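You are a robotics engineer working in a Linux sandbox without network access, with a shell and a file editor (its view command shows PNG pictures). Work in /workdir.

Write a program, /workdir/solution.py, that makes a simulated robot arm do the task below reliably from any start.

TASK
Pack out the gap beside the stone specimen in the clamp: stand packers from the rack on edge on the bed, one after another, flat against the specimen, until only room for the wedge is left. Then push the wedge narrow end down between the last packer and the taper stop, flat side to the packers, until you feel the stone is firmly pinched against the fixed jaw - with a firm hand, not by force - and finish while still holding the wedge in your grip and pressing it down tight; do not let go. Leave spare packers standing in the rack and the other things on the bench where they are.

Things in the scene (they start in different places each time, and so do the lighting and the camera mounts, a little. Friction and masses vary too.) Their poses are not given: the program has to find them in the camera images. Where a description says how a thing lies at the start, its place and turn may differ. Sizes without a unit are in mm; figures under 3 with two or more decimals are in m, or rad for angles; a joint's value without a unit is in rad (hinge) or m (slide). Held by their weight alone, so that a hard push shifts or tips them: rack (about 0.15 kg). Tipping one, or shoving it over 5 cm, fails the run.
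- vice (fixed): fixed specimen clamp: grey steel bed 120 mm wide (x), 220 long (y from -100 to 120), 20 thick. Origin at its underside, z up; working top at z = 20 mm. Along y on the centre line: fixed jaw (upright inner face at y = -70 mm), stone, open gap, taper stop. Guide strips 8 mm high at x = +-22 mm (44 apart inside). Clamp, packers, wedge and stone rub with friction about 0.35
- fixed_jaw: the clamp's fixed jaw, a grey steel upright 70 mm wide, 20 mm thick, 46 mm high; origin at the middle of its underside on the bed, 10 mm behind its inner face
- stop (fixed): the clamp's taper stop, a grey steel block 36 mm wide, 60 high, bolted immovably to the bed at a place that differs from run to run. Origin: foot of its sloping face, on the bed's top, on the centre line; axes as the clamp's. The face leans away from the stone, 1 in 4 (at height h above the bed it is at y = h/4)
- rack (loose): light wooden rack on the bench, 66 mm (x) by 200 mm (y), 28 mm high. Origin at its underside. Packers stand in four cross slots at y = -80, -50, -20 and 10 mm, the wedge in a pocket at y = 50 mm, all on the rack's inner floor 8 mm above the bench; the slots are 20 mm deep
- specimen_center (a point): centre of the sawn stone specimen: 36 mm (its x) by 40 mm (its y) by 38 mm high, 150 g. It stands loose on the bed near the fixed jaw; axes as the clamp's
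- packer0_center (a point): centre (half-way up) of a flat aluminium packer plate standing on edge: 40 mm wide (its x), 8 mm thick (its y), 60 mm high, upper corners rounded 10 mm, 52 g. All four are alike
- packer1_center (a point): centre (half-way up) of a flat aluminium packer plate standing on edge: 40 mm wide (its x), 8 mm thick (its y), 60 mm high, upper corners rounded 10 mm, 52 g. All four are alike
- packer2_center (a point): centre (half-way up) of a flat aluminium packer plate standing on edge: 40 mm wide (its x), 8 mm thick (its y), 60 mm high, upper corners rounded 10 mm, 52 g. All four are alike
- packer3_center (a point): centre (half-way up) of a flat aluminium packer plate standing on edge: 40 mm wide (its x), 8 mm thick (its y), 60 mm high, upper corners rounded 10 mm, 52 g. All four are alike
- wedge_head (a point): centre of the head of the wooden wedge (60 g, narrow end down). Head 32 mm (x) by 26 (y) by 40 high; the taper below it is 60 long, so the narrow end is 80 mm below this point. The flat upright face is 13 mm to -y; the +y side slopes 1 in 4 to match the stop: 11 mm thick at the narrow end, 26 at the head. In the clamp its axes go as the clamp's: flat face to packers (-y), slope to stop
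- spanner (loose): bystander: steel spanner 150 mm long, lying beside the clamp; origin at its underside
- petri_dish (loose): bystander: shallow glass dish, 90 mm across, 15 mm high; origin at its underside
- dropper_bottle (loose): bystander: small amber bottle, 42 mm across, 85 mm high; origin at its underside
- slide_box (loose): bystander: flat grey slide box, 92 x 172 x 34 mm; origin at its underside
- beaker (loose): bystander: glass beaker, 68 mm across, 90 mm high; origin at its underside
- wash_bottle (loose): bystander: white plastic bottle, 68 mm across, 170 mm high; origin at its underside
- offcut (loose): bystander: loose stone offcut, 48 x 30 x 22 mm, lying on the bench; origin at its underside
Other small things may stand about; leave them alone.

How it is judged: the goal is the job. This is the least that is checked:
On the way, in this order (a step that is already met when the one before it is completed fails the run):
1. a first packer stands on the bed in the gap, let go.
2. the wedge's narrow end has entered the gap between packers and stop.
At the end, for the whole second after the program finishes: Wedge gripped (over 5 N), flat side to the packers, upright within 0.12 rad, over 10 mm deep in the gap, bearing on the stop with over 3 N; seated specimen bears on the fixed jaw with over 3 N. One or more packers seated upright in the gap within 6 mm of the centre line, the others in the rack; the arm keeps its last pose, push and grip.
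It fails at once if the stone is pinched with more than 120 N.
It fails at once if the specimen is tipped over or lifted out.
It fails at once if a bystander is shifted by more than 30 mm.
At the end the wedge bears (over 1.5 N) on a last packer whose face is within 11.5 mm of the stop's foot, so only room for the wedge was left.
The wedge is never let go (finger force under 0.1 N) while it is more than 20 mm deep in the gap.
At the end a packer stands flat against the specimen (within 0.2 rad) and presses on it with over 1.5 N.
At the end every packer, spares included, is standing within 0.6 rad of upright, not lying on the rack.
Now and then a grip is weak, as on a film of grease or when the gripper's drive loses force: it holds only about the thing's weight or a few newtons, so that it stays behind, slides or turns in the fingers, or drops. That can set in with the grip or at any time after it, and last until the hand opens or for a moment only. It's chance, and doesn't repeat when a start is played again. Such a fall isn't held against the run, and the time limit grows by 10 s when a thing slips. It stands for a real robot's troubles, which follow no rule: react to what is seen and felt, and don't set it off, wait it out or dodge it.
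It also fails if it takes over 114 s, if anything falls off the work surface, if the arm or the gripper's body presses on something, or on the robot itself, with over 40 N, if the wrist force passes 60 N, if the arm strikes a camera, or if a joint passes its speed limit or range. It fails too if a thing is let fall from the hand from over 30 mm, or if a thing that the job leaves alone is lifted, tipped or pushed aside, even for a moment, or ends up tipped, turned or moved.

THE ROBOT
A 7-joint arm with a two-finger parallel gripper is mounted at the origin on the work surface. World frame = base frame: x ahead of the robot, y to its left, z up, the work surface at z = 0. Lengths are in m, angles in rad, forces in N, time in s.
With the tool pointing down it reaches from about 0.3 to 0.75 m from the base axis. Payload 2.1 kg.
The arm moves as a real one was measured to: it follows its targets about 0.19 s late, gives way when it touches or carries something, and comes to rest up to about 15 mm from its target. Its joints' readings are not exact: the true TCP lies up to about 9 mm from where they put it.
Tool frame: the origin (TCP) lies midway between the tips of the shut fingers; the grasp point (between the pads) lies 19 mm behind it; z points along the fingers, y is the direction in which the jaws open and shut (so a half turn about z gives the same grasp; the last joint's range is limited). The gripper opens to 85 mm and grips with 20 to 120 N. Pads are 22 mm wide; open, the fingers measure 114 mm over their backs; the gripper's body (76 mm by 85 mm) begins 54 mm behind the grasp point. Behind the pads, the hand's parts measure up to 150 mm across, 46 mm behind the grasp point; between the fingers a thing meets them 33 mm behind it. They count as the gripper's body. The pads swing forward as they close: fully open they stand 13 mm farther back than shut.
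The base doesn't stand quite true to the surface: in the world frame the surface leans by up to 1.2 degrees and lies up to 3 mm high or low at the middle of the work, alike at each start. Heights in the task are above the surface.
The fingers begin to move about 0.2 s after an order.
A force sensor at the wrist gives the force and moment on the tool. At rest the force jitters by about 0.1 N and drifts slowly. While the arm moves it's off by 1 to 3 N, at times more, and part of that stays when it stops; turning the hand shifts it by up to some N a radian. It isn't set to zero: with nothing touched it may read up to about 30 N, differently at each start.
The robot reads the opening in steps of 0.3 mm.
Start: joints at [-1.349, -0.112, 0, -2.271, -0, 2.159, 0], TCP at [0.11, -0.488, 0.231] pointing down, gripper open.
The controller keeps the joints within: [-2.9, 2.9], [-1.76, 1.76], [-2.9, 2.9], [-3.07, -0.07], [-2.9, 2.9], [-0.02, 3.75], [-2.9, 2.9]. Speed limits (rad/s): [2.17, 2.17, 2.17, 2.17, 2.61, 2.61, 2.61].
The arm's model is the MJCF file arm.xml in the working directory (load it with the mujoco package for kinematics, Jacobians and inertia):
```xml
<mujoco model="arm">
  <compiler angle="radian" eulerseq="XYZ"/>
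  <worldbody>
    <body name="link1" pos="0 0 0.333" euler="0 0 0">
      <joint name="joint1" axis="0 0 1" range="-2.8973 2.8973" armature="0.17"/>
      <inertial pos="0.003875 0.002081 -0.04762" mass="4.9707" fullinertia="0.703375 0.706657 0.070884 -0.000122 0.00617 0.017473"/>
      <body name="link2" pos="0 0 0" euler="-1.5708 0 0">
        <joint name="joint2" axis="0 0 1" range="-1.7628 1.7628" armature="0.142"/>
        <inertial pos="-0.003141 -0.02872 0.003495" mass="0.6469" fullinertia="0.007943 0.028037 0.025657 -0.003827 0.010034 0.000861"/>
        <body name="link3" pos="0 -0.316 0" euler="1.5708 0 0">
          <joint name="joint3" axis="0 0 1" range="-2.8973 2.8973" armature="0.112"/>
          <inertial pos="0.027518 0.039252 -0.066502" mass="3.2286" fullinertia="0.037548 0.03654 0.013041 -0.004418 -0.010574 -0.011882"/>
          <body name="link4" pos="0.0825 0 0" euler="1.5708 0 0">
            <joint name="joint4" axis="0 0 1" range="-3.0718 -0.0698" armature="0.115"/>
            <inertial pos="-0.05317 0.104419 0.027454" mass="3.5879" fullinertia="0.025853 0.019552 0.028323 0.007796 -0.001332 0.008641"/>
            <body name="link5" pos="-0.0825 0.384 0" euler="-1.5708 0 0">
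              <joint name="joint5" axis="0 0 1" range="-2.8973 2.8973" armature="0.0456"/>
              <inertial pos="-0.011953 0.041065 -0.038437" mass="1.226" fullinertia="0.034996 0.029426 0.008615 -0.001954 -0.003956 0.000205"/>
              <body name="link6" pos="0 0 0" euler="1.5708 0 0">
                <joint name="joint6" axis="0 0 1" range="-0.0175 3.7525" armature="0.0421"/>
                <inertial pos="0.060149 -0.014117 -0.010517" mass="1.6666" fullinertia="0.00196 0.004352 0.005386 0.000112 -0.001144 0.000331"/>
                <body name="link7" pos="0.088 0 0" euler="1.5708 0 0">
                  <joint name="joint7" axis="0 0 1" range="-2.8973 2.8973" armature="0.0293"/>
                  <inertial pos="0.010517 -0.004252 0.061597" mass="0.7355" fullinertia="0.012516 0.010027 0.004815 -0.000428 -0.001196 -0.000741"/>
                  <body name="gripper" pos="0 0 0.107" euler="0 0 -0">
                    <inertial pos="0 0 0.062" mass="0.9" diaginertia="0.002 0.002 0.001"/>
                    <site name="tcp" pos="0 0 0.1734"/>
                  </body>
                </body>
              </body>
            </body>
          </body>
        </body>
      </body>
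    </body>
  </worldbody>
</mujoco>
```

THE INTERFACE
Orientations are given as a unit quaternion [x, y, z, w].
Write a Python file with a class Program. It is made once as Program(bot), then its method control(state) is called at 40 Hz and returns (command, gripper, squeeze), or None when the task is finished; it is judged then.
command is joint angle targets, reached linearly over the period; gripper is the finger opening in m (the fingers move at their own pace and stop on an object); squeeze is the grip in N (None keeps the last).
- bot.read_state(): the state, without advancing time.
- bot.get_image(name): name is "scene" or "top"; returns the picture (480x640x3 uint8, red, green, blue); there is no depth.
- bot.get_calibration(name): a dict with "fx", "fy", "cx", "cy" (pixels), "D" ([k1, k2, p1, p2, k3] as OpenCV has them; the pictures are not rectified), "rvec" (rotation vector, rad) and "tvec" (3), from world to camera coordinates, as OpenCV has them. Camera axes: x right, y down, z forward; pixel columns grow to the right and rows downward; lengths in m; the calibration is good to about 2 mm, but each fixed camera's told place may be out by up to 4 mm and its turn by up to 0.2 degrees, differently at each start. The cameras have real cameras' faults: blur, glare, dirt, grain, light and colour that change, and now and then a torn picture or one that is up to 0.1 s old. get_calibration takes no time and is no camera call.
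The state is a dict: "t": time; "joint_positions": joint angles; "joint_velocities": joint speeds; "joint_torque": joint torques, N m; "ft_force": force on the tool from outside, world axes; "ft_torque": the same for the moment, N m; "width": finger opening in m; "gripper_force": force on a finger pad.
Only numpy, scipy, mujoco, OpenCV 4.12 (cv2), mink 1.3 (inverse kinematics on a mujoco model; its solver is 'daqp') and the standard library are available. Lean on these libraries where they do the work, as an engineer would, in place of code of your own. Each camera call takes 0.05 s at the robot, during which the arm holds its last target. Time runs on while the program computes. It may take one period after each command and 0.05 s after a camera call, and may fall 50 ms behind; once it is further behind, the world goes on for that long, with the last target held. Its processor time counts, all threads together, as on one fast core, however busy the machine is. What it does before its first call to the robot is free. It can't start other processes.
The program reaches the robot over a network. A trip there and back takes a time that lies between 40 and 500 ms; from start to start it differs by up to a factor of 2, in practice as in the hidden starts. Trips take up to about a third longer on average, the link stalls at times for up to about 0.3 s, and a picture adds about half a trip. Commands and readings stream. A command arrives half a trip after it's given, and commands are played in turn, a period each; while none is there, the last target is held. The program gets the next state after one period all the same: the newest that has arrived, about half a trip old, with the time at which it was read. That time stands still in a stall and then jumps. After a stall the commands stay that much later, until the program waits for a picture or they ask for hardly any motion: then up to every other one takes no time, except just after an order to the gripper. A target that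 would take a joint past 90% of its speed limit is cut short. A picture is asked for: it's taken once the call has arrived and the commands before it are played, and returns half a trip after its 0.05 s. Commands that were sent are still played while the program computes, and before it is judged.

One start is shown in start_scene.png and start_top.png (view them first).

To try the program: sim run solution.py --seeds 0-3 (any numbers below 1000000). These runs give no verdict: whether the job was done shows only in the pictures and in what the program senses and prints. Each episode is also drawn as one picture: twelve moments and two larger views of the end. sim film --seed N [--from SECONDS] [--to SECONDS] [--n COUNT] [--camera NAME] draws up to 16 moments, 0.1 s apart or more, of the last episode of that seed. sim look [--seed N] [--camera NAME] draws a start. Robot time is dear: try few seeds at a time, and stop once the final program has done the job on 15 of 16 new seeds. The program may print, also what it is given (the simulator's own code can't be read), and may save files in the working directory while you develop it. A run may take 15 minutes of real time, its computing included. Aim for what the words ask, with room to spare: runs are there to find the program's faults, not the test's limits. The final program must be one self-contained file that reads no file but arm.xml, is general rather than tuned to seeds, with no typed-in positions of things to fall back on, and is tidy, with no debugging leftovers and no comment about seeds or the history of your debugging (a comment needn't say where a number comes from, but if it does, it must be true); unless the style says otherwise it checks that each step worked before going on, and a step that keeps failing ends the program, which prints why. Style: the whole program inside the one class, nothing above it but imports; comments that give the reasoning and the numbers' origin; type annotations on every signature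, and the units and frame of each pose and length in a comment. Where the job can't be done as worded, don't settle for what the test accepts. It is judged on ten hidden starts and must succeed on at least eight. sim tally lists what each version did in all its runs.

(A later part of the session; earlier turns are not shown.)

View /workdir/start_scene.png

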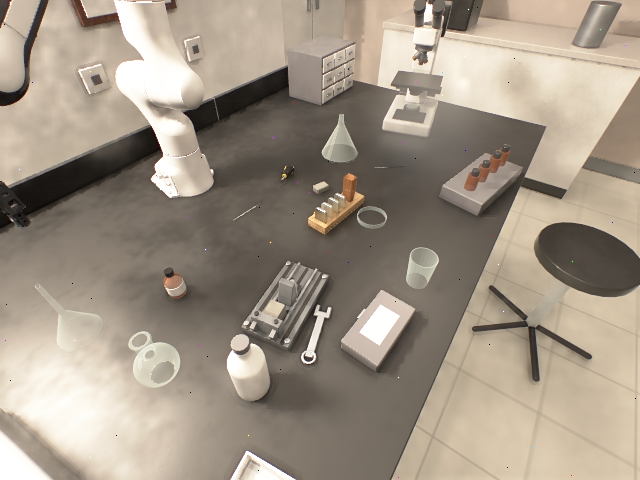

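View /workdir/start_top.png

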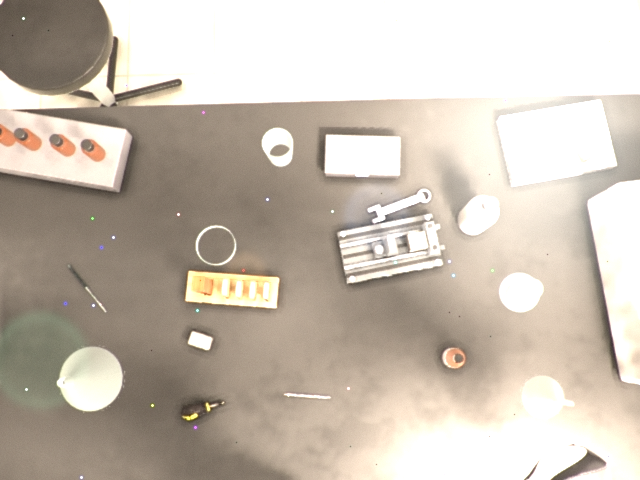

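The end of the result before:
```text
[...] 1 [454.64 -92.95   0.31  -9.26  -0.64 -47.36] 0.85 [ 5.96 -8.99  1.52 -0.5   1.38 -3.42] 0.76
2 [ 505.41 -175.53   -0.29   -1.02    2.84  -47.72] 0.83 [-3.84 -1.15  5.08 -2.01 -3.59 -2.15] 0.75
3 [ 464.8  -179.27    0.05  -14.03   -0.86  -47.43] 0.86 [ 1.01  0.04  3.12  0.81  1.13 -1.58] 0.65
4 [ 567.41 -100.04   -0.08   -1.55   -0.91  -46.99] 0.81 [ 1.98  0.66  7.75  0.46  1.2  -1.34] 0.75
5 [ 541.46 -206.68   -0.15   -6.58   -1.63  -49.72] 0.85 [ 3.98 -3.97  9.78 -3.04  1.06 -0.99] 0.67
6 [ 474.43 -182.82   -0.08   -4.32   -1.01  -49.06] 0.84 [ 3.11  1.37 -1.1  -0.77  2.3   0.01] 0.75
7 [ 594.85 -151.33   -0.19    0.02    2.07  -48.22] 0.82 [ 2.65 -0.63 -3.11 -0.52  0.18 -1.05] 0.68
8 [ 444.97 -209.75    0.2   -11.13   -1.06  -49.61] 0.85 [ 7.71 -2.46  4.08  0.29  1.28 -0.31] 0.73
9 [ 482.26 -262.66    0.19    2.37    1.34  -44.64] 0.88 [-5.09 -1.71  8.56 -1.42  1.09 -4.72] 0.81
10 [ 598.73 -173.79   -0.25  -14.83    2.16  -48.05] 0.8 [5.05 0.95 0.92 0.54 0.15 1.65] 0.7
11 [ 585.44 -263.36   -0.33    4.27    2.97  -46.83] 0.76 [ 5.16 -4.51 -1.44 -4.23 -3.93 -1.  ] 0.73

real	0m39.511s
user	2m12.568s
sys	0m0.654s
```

```bash
cd /workdir; cat > dev/sysid.py <<'E'
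import numpy as np, pickle, mujoco, mink
class Program:
    def __init__(s, bot):
        s.bot=bot; s.m=mujoco.MjModel.from_xml_path('/workdir/arm.xml'); s.c=mink.Configuration(s.m)
        s.task=mink.FrameTask('tcp','site',1.,.3); s.post=mink.PostureTask(s.m,[0,0,.02,0,0,0,0]); s.post.set_target(np.zeros(7))
        s.log=[]; s.g=None; s.w=.085
    def ik(s,p,yaw=0):
        R=np.array([[0,-1,0],[-1,0,0],[0,0,-1.]])
        s.task.set_target(mink.SE3.from_rotation_and_translation(mink.SO3.from_z_radians(yaw)@mink.SO3.from_matrix(R),np.array(p)))
        for i in range(3): s.c.integrate_inplace(mink.solve_ik(s.c,[s.task,s.post],1.,'daqp',1e-6,limits=[]),1.)
        return s.c.q.copy()
    def go(s,p,T,hold,lin=False):
        a=s.p; p=np.array(p); n=int(T*40)
        for i in range(1,n+1):
            u=i/n; u=u if lin else u**3*(10-15*u+6*u*u); s.p=a+(p-a)*u; yield s.ik(s.p)
        for i in range(int(hold*40)): yield s.ik(p)
    def run(s):
        s.c.update(s.st['joint_positions']); s.p=s.c.get_transform_frame_to_world('tcp','site').translation()
        q0=s.c.q.copy(); P=np.array([.5,-.15,.25])
        for i in range(1,21): q=s.ik(s.p+(P-s.p)*i/20)
        for i in range(1,81):
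            u=i/80; yield q0+(q-q0)*u**3*(10-15*u+6*u*u)
        s.p=P; yield from s.go(P,.1,1.5)
        for ax in range(3):
            e=np.eye(3)[ax]
            yield from s.go(P+.03*e,2,.6,True); yield from s.go(P,2,.6,True)
            yield from s.go(P+.05*e,.6,1.); yield from s.go(P,.6,1.)
        s.w=0; yield from s.go(P,.1,1.5); s.w=.06; yield from s.go(P,.1,1.5)
        yield from s.go([.55,.2,.25],1.5,1.5); yield from s.go([.42,-.2,.22],1.5,1.5)
        for j in range(7):
            q=s.c.q.copy()
            for i in range(60): yield q+np.eye(7)[j]*.05*np.sin(i/60*2*np.pi)
    def control(s, st):
        s.st=st
        if s.g is None: s.g=s.run()
        q=next(s.g,None)
        if q is None:
            pickle.dump(s.log,open('/workdir/dev/sysid_%d.pkl'%(abs(s.log[0][0]['ft_force'][0])*10),'wb')); return None
        s.log.append((st,q,s.w)); return q,s.w,40.
E
sim run dev/sysid.py --seeds 0,5; ls dev
cat > dev/plot.py <<'E'
import numpy as np,cv2
COL=[(0,0,220),(0,150,0),(220,0,0),(0,160,200),(160,0,160),(160,160,0),(0,0,0)]
def plot(panels,fn,W=1800,H=230,marks=()):
    out=[]
    for title,t,Y in panels:
        Y=np.array(Y,float).reshape(len(t),-1); im=np.full((H,W,3),255,np.uint8); lo,hi=np.nanmin(Y),np.nanmax(Y); hi+=1e-9
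        X=lambda t_:(60+(t_-t[0])/(t[-1]-t[0])*(W-70)); V=lambda y:H-15-(y-lo)/(hi-lo)*(H-30)
        st=10**np.floor(np.log10((hi-lo)/2.5)); st*=1 if (hi-lo)/st<8 else 2 if (hi-lo)/st<14 else 5
        for v in np.arange(np.ceil(lo/st)*st,hi,st):
            cv2.line(im,(60,int(V(v))),(W,int(V(v))),(215,)*3); cv2.putText(im,'%.4g'%round(v,8),(2,int(V(v))+4),0,.4,(0,0,0))
        ts=1 if t[-1]-t[0]<45 else 5
        for v in np.arange(np.ceil(t[0]/ts)*ts,t[-1],ts):
            cv2.line(im,(int(X(v)),0),(int(X(v)),H),(225,)*3); cv2.putText(im,'%g'%v,(int(X(v)),H-2),0,.4,(0,0,0))
        for k in range(Y.shape[1]): cv2.polylines(im,[np.c_[X(t),V(Y[:,k])].astype(np.int32)],False,COL[k%7],1,16)
        cv2.putText(im,title,(70,14),0,.5,(0,0,0)); cv2.line(im,(0,H-1),(W,H-1),(0,0,0)); out.append(im)
    cv2.imwrite(fn,np.vstack(out))
E
```

```text
seed 0: ran (49.99 s)
  peaks (forces smoothed over 0.04 s; joint_speed as a share of its limit): {'wrist_N': 2.18, 'joint_speed': 0.49}
seed 5: ran (49.98 s)
  peaks (forces smoothed over 0.04 s; joint_speed as a share of its limit): {'wrist_N': 2.25, 'joint_speed': 0.47}
seed 0 drawn, picture: /workdir/pics/film_14_0.png
seed 5 drawn, picture: /workdir/pics/film_14_5.png
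2 run
cap
capture.py
clfit.pkl
clfit2.pkl
ren.py
sysid.py
sysid_11.pkl
sysid_27.pkl
util.py
vis.py
```

```bash
cd /workdir; cat > /tmp/s.py <<'E'
import sys; sys.path.insert(0,'/workdir/dev')
from plot import *; import pickle,mujoco
m=mujoco.MjModel.from_xml_path('arm.xml'); d=mujoco.MjData(m)
def fk(q): d.qpos[:]=q; mujoco.mj_forward(m,d); return d.site_xpos[0].copy()*1000
def gr(q): fk(q); return d.qfrc_bias.copy()
L=pickle.load(open('dev/sysid_27.pkl','rb'))
t=np.arange(len(L))/40; ts=np.array([l[0]['t'] for l in L]); Q=np.array([l[0]['joint_positions'] for l in L]); C=np.array([l[1] for l in L])
F=np.array([l[0]['ft_force'] for l in L]); T=np.array([l[0]['joint_torque'] for l in L])-np.array([gr(q) for q in Q])
P=np.array([fk(q) for q in Q]); PC=np.array([fk(q) for q in C])
s=(t>2.5)&(t<33)
plot([('xyz'[i],t[s],np.c_[PC[s,i],P[s,i]]) for i in range(3)]+[('F',t[s],F[s]-F[0]),('dq',t[s],(C-Q)[s]),('tau',t[s],T[s]),('t',t[s],(t-ts)[s]),('w',t[s],[(l[2],l[0]['width']) for l,k in zip(L,s) if k])],'/tmp/a.png')
s=t>38
plot([('q%d'%i,t[s],np.c_[C[s,i],Q[s,i]]) for i in range(7)]+[('tau',t[s],T[s])],'/tmp/b.png')
E
python /tmp/s.py
```

View /tmp/a.png

View /tmp/b.png

View /workdir/pics/film_14_0.png

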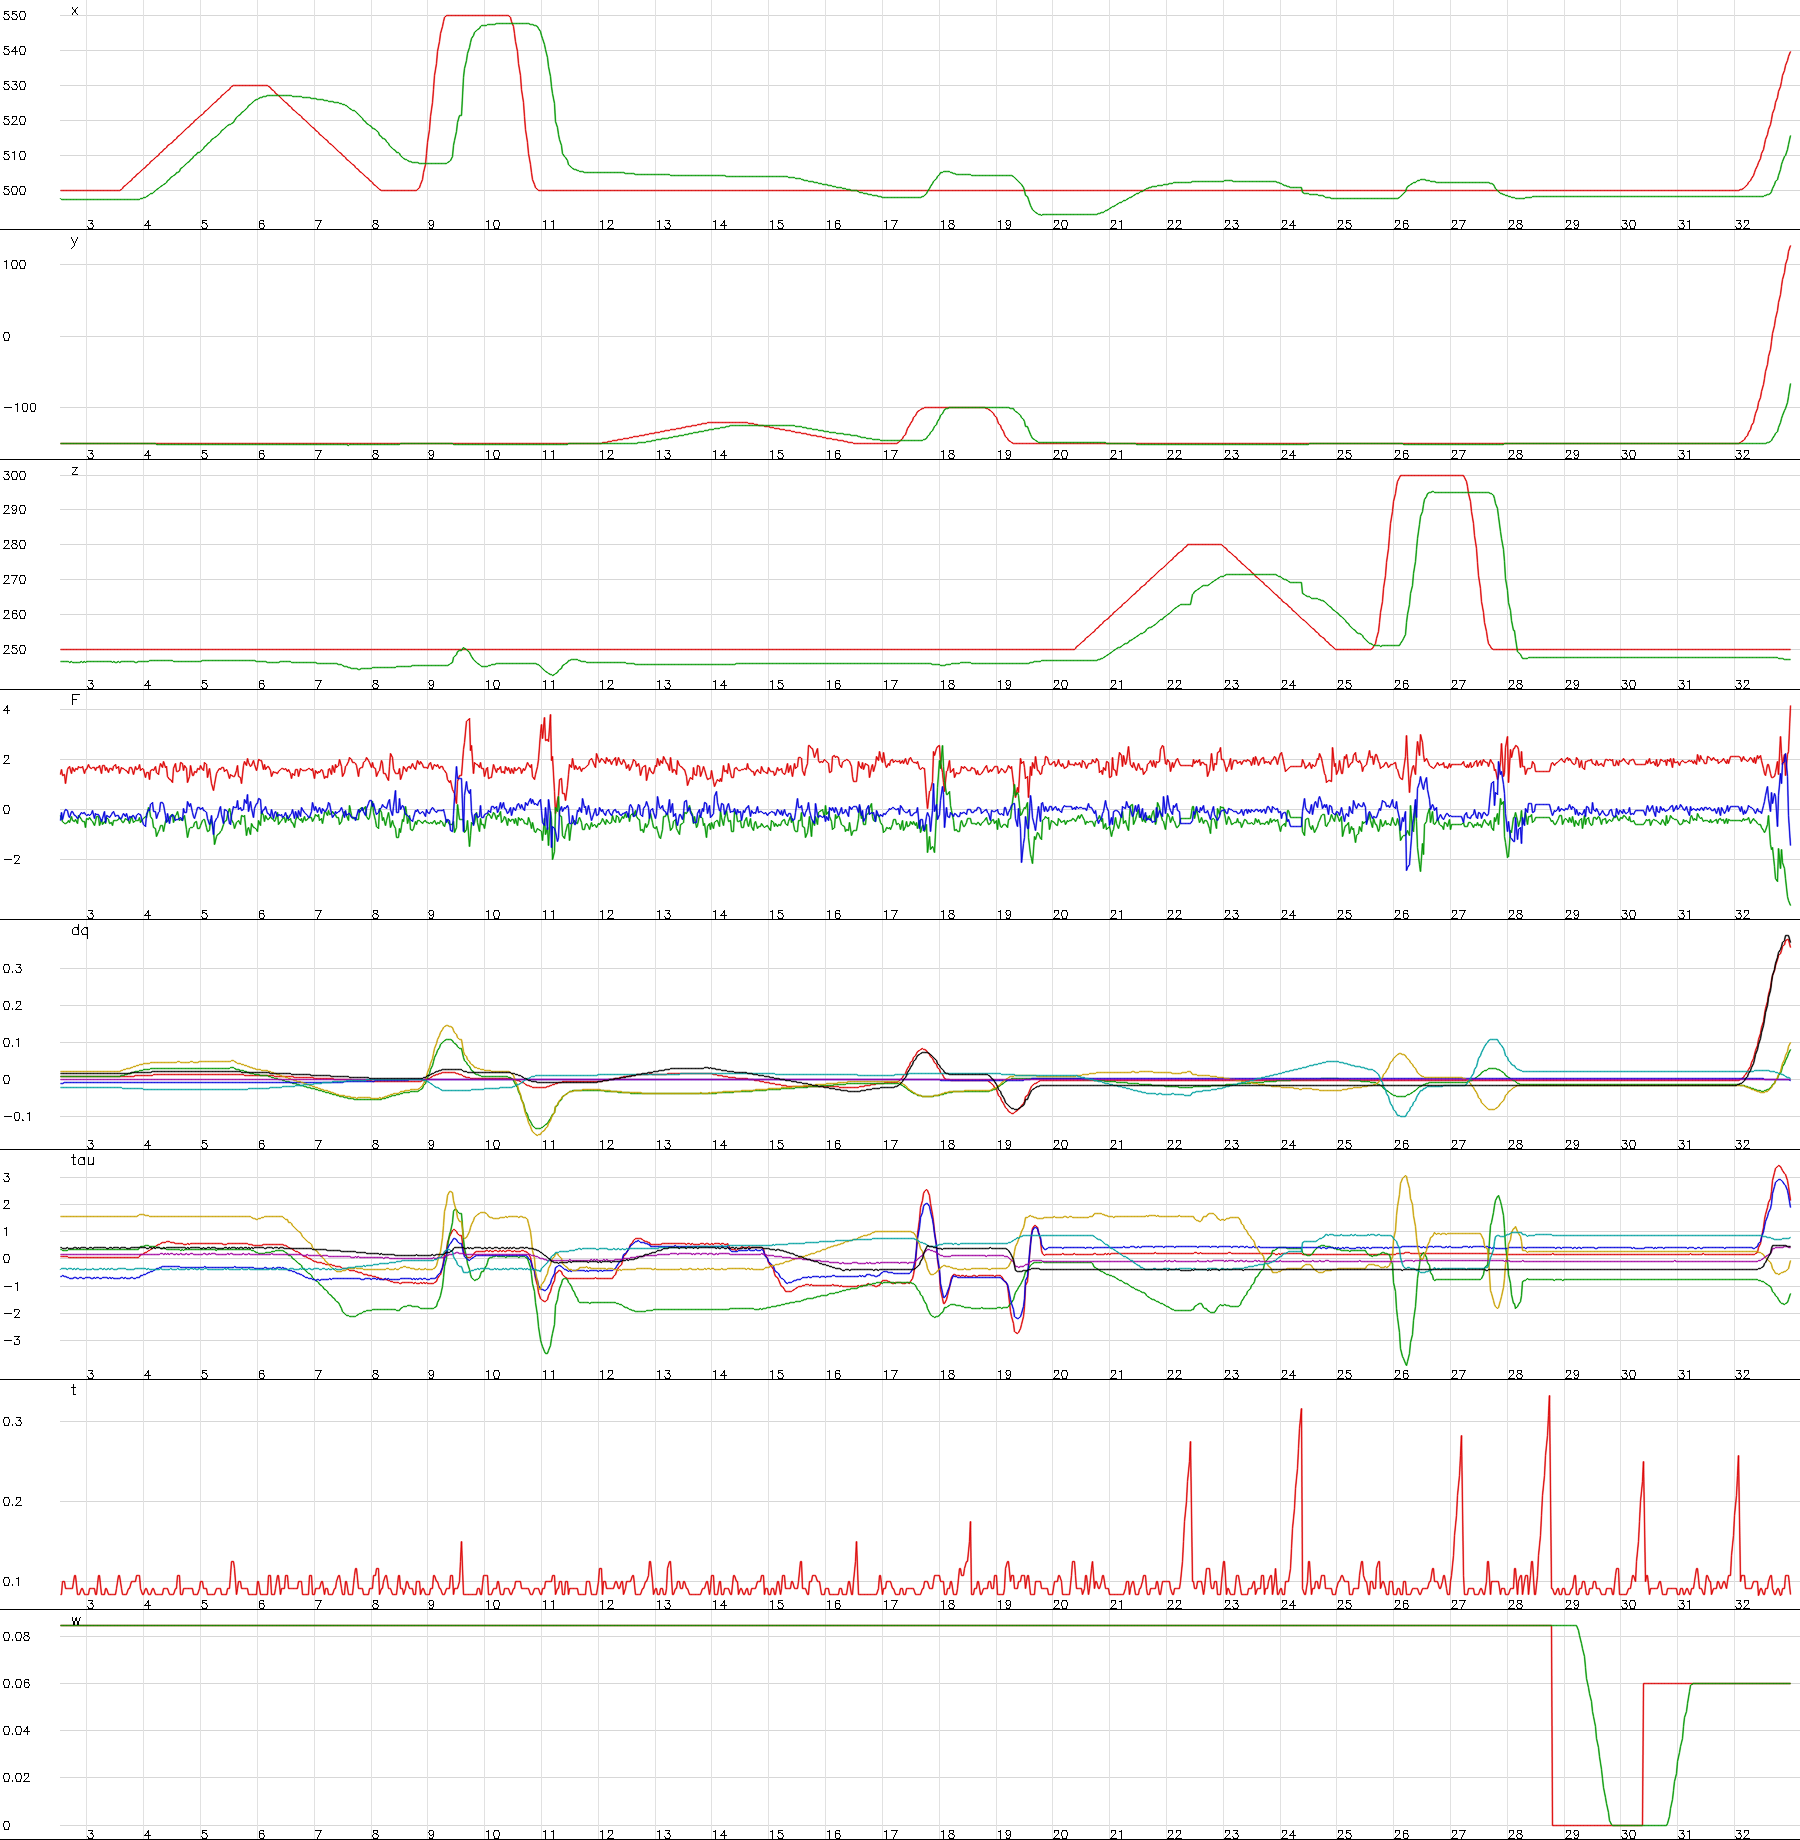

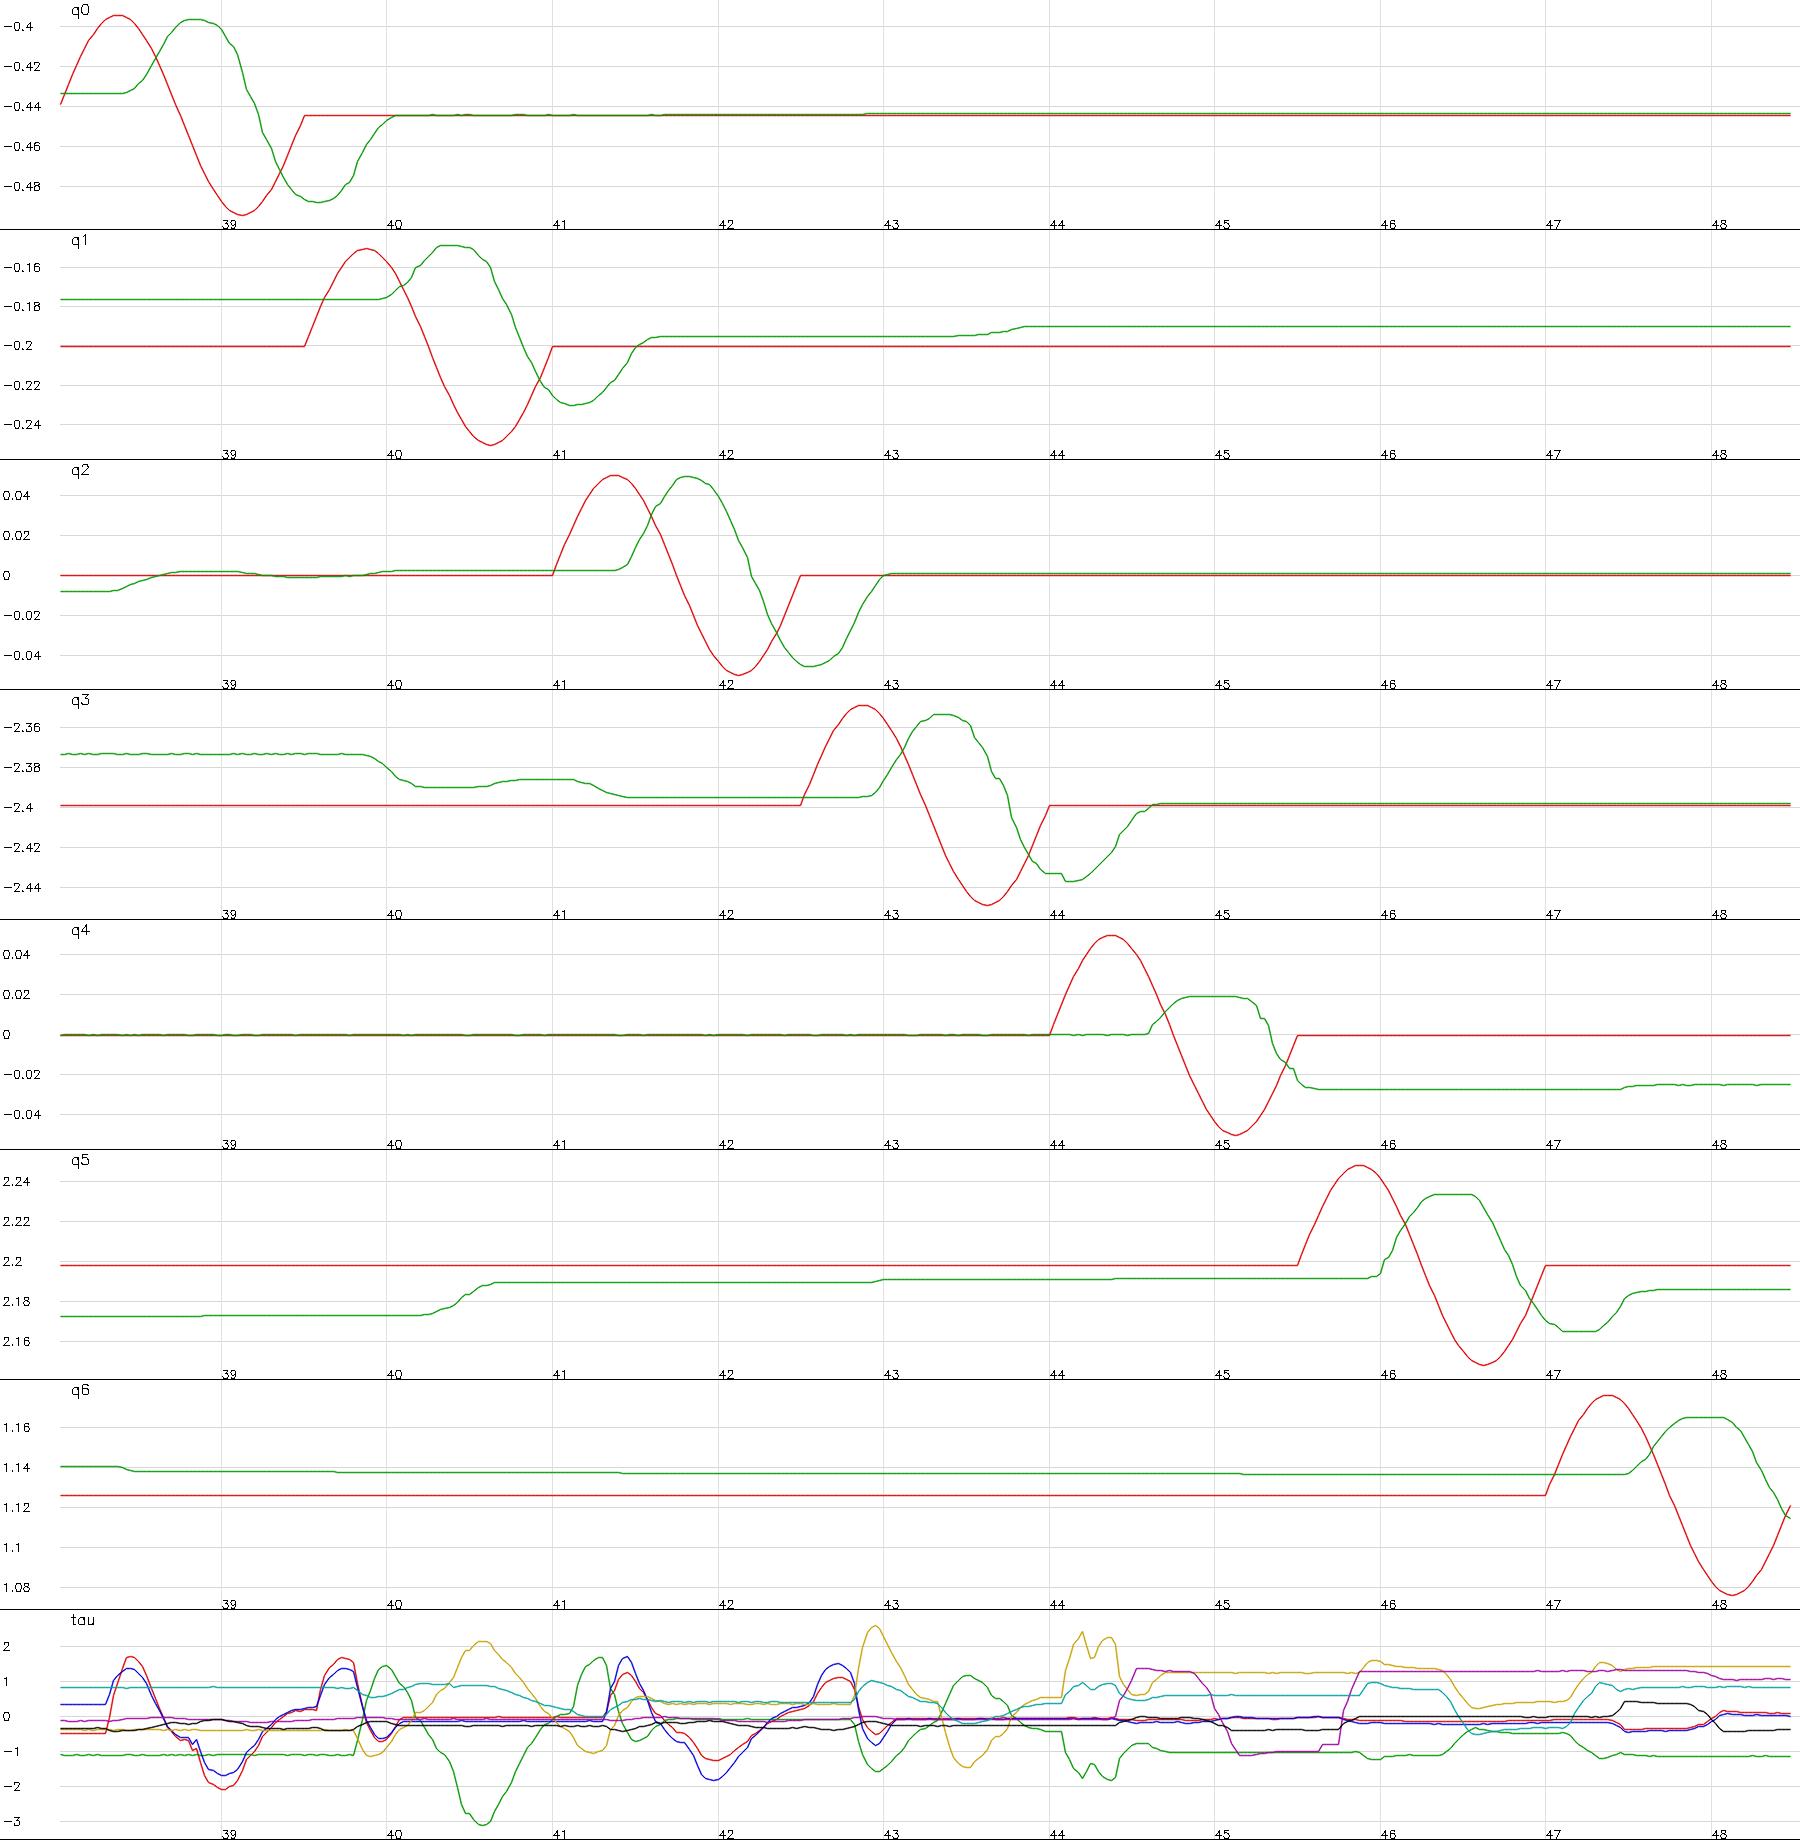

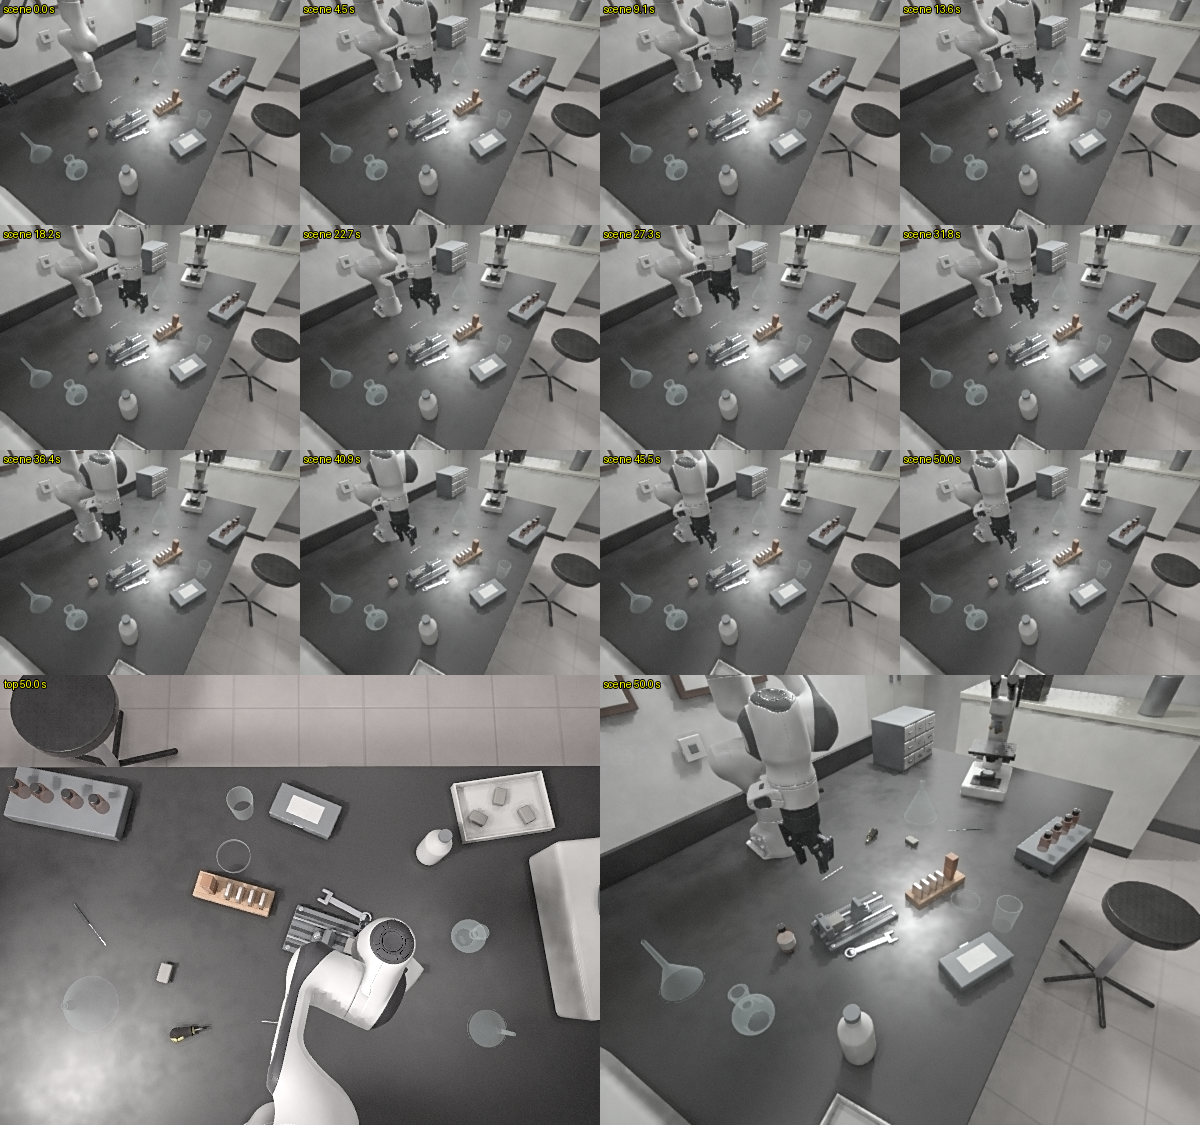

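```bash
cd /workdir; cat > /tmp/s.py <<'E'
import sys; sys.path.insert(0,'/workdir/dev')
from plot import *; import pickle,mujoco
np.set_printoptions(suppress=True,precision=3,linewidth=150)
m=mujoco.MjModel.from_xml_path('arm.xml'); d=mujoco.MjData(m)
for fn in('27','11'):
  L=pickle.load(open('dev/sysid_%s.pkl'%fn,'rb'))
  t=np.arange(len(L))/40; ts=np.array([l[0]['t'] for l in L]); Q=np.array([l[0]['joint_positions'] for l in L]); C=np.array([l[1] for l in L]); V=np.array([l[0]['joint_velocities'] for l in L]); T=np.array([l[0]['joint_torque'] for l in L])
  Js=[];Ms=[]
  for i,q in enumerate(Q):
    d.qpos[:]=q; d.qvel[:]=V[i]; mujoco.mj_forward(m,d); T[i]-=d.qfrc_bias; J=np.zeros((6,7)); mujoco.mj_jacSite(m,d,J[:3],J[3:],0); Js.append(J)
    Ms.append(np.array([(mujoco.mj_mulM(m,d,r:=np.zeros(7),e),r)[1] for e in np.eye(7)]))
  Js=np.array(Js);Ms=np.array(Ms)
  for off in(0.1734,0.):
   # jacobian at point off ahead of the flange
   JJ=Js.copy()
   for i,q in enumerate(Q):
    d.qpos[:]=q; mujoco.mj_forward(m,d); p=d.site_xpos[0]+d.site_xmat[0].reshape(3,3)[:,2]*(off-.1734); J=np.zeros((6,7)); mujoco.mj_jac(m,d,J[:3],J[3:],p,m.body('gripper').id); JJ[i]=J
   A1=np.einsum('nki,nkj->nij',JJ[:,:3],JJ[:,:3]);A2=np.einsum('nki,nkj->nij',JJ[:,3:],JJ[:,3:])
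   best=None
   for dl in np.arange(.05,.35,.01):
    E=np.stack([np.interp(ts-dl,t,C[:,j]) for j in range(7)],1)-Q
    mv=lambda A,x:np.einsum('nij,nj->ni',A,x)[...,None]
    X=np.concatenate([E[:,:,None]*np.eye(7),mv(A1,E),mv(A2,E),-V[:,:,None]*np.eye(7),-mv(A1,V),-mv(A2,V),np.ones_like(V)[:,:,None]*np.eye(7)],2)
    s=(t>3); X2=X[s].reshape(-1,X.shape[2]); y=T[s].ravel(); w=np.ones(len(y))
    for it in range(8):
      k=np.linalg.lstsq(X2*w[:,None],y*w,rcond=None)[0]; r=y-X2@k; w=1/np.sqrt(1+(r/.03)**2)
    if best is None or np.abs(r).mean()<best[0]: best=(np.abs(r).mean(),dl,k)
   print(fn,off,best[0],best[1],'\n',best[2][:9],best[2][9:18],best[2][18:])
  u,ix=np.unique(ts,return_index=True); 
  from scipy.ndimage import gaussian_filter1d as gf
  acc=np.gradient(gf(V[ix],1,axis=0),u,axis=0); Fr=T[ix]-np.einsum('nij,nj->ni',Ms[ix],acc); v=V[ix]
  for j in range(7):
    o=[]
    for lo,hi in((.01,.05),(.05,.15),(.15,2)):
      o+=[np.median(Fr[(v[:,j]>lo)&(v[:,j]<hi),j]),np.median(Fr[(-v[:,j]>lo)&(-v[:,j]<hi),j])]
    print(j,np.array(o))
E
python -W ignore /tmp/s.py
```

```text
27 0.1734 0.15014257108635296 0.21000000000000002 
 [ 47.789  44.138  74.552  36.133  31.577  19.839  10.374 154.309  14.416] [ 6.392  8.625  7.864  8.042  5.057  2.236  1.362 14.202  1.702] [-0.021  0.099 -0.061  0.414  0.013  0.026 -0.019]
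27 0.0 0.07764986512990037 0.22000000000000003 
 [ 40.82   29.679  47.797  25.731  34.832  24.816   9.843 389.083  15.029] [ 5.111  7.665  5.422  6.162  4.499  2.238  1.209 35.265  2.051] [-0.03   0.501 -0.036  0.08   0.014  0.001 -0.02 ]
0 [ 0.549 -0.994  0.512 -0.936  0.345 -0.805]
1 [ 0.344 -1.871  0.398 -1.785  0.209 -1.85 ]
2 [ 0.365 -0.608  0.407 -0.774  0.46  -0.752]
3 [ 1.552 -0.37   1.531 -0.358  1.566 -0.323]
4 [ 1.327 -1.052  1.327 -1.029    nan    nan]
5 [ 0.865 -0.371  0.862 -0.397  0.873 -0.38 ]
6 [ 0.402 -0.401  0.395 -0.395  0.398 -0.4  ]
11 0.1734 0.1276441775542263 0.24000000000000005 
 [ 45.967  47.043  57.749  31.213  31.715  22.048  11.673 221.723  12.893] [ 5.366  8.75   6.377  7.592  4.1    2.709  1.341 18.699  1.735] [-0.005  0.281 -0.032  0.254  0.008 -0.02  -0.019]
11 0.0 0.05629928144304182 0.25000000000000006 
 [ 38.573  29.555  49.544  25.559  35.145  24.908   9.906 386.552  14.894] [ 3.908  7.486  5.956  5.812  3.664  2.288  1.195 35.007  2.046] [-0.035  0.488 -0.035  0.081  0.013  0.002 -0.02 ]
0 [ 0.547 -0.982  0.558 -0.944  0.334 -0.82 ]
1 [ 0.341 -1.869  0.362 -1.766  0.253 -1.866]
2 [ 0.332 -0.569  0.428 -0.775  0.503 -0.752]
3 [ 1.551 -0.37   1.533 -0.368  1.57  -0.317]
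4 [ 1.329 -1.053  1.333 -1.044    nan -1.031]
5 [ 0.867 -0.373  0.85  -0.41   0.875 -0.379]
6 [ 0.402 -0.403  0.395 -0.397  0.4   -0.402]
```

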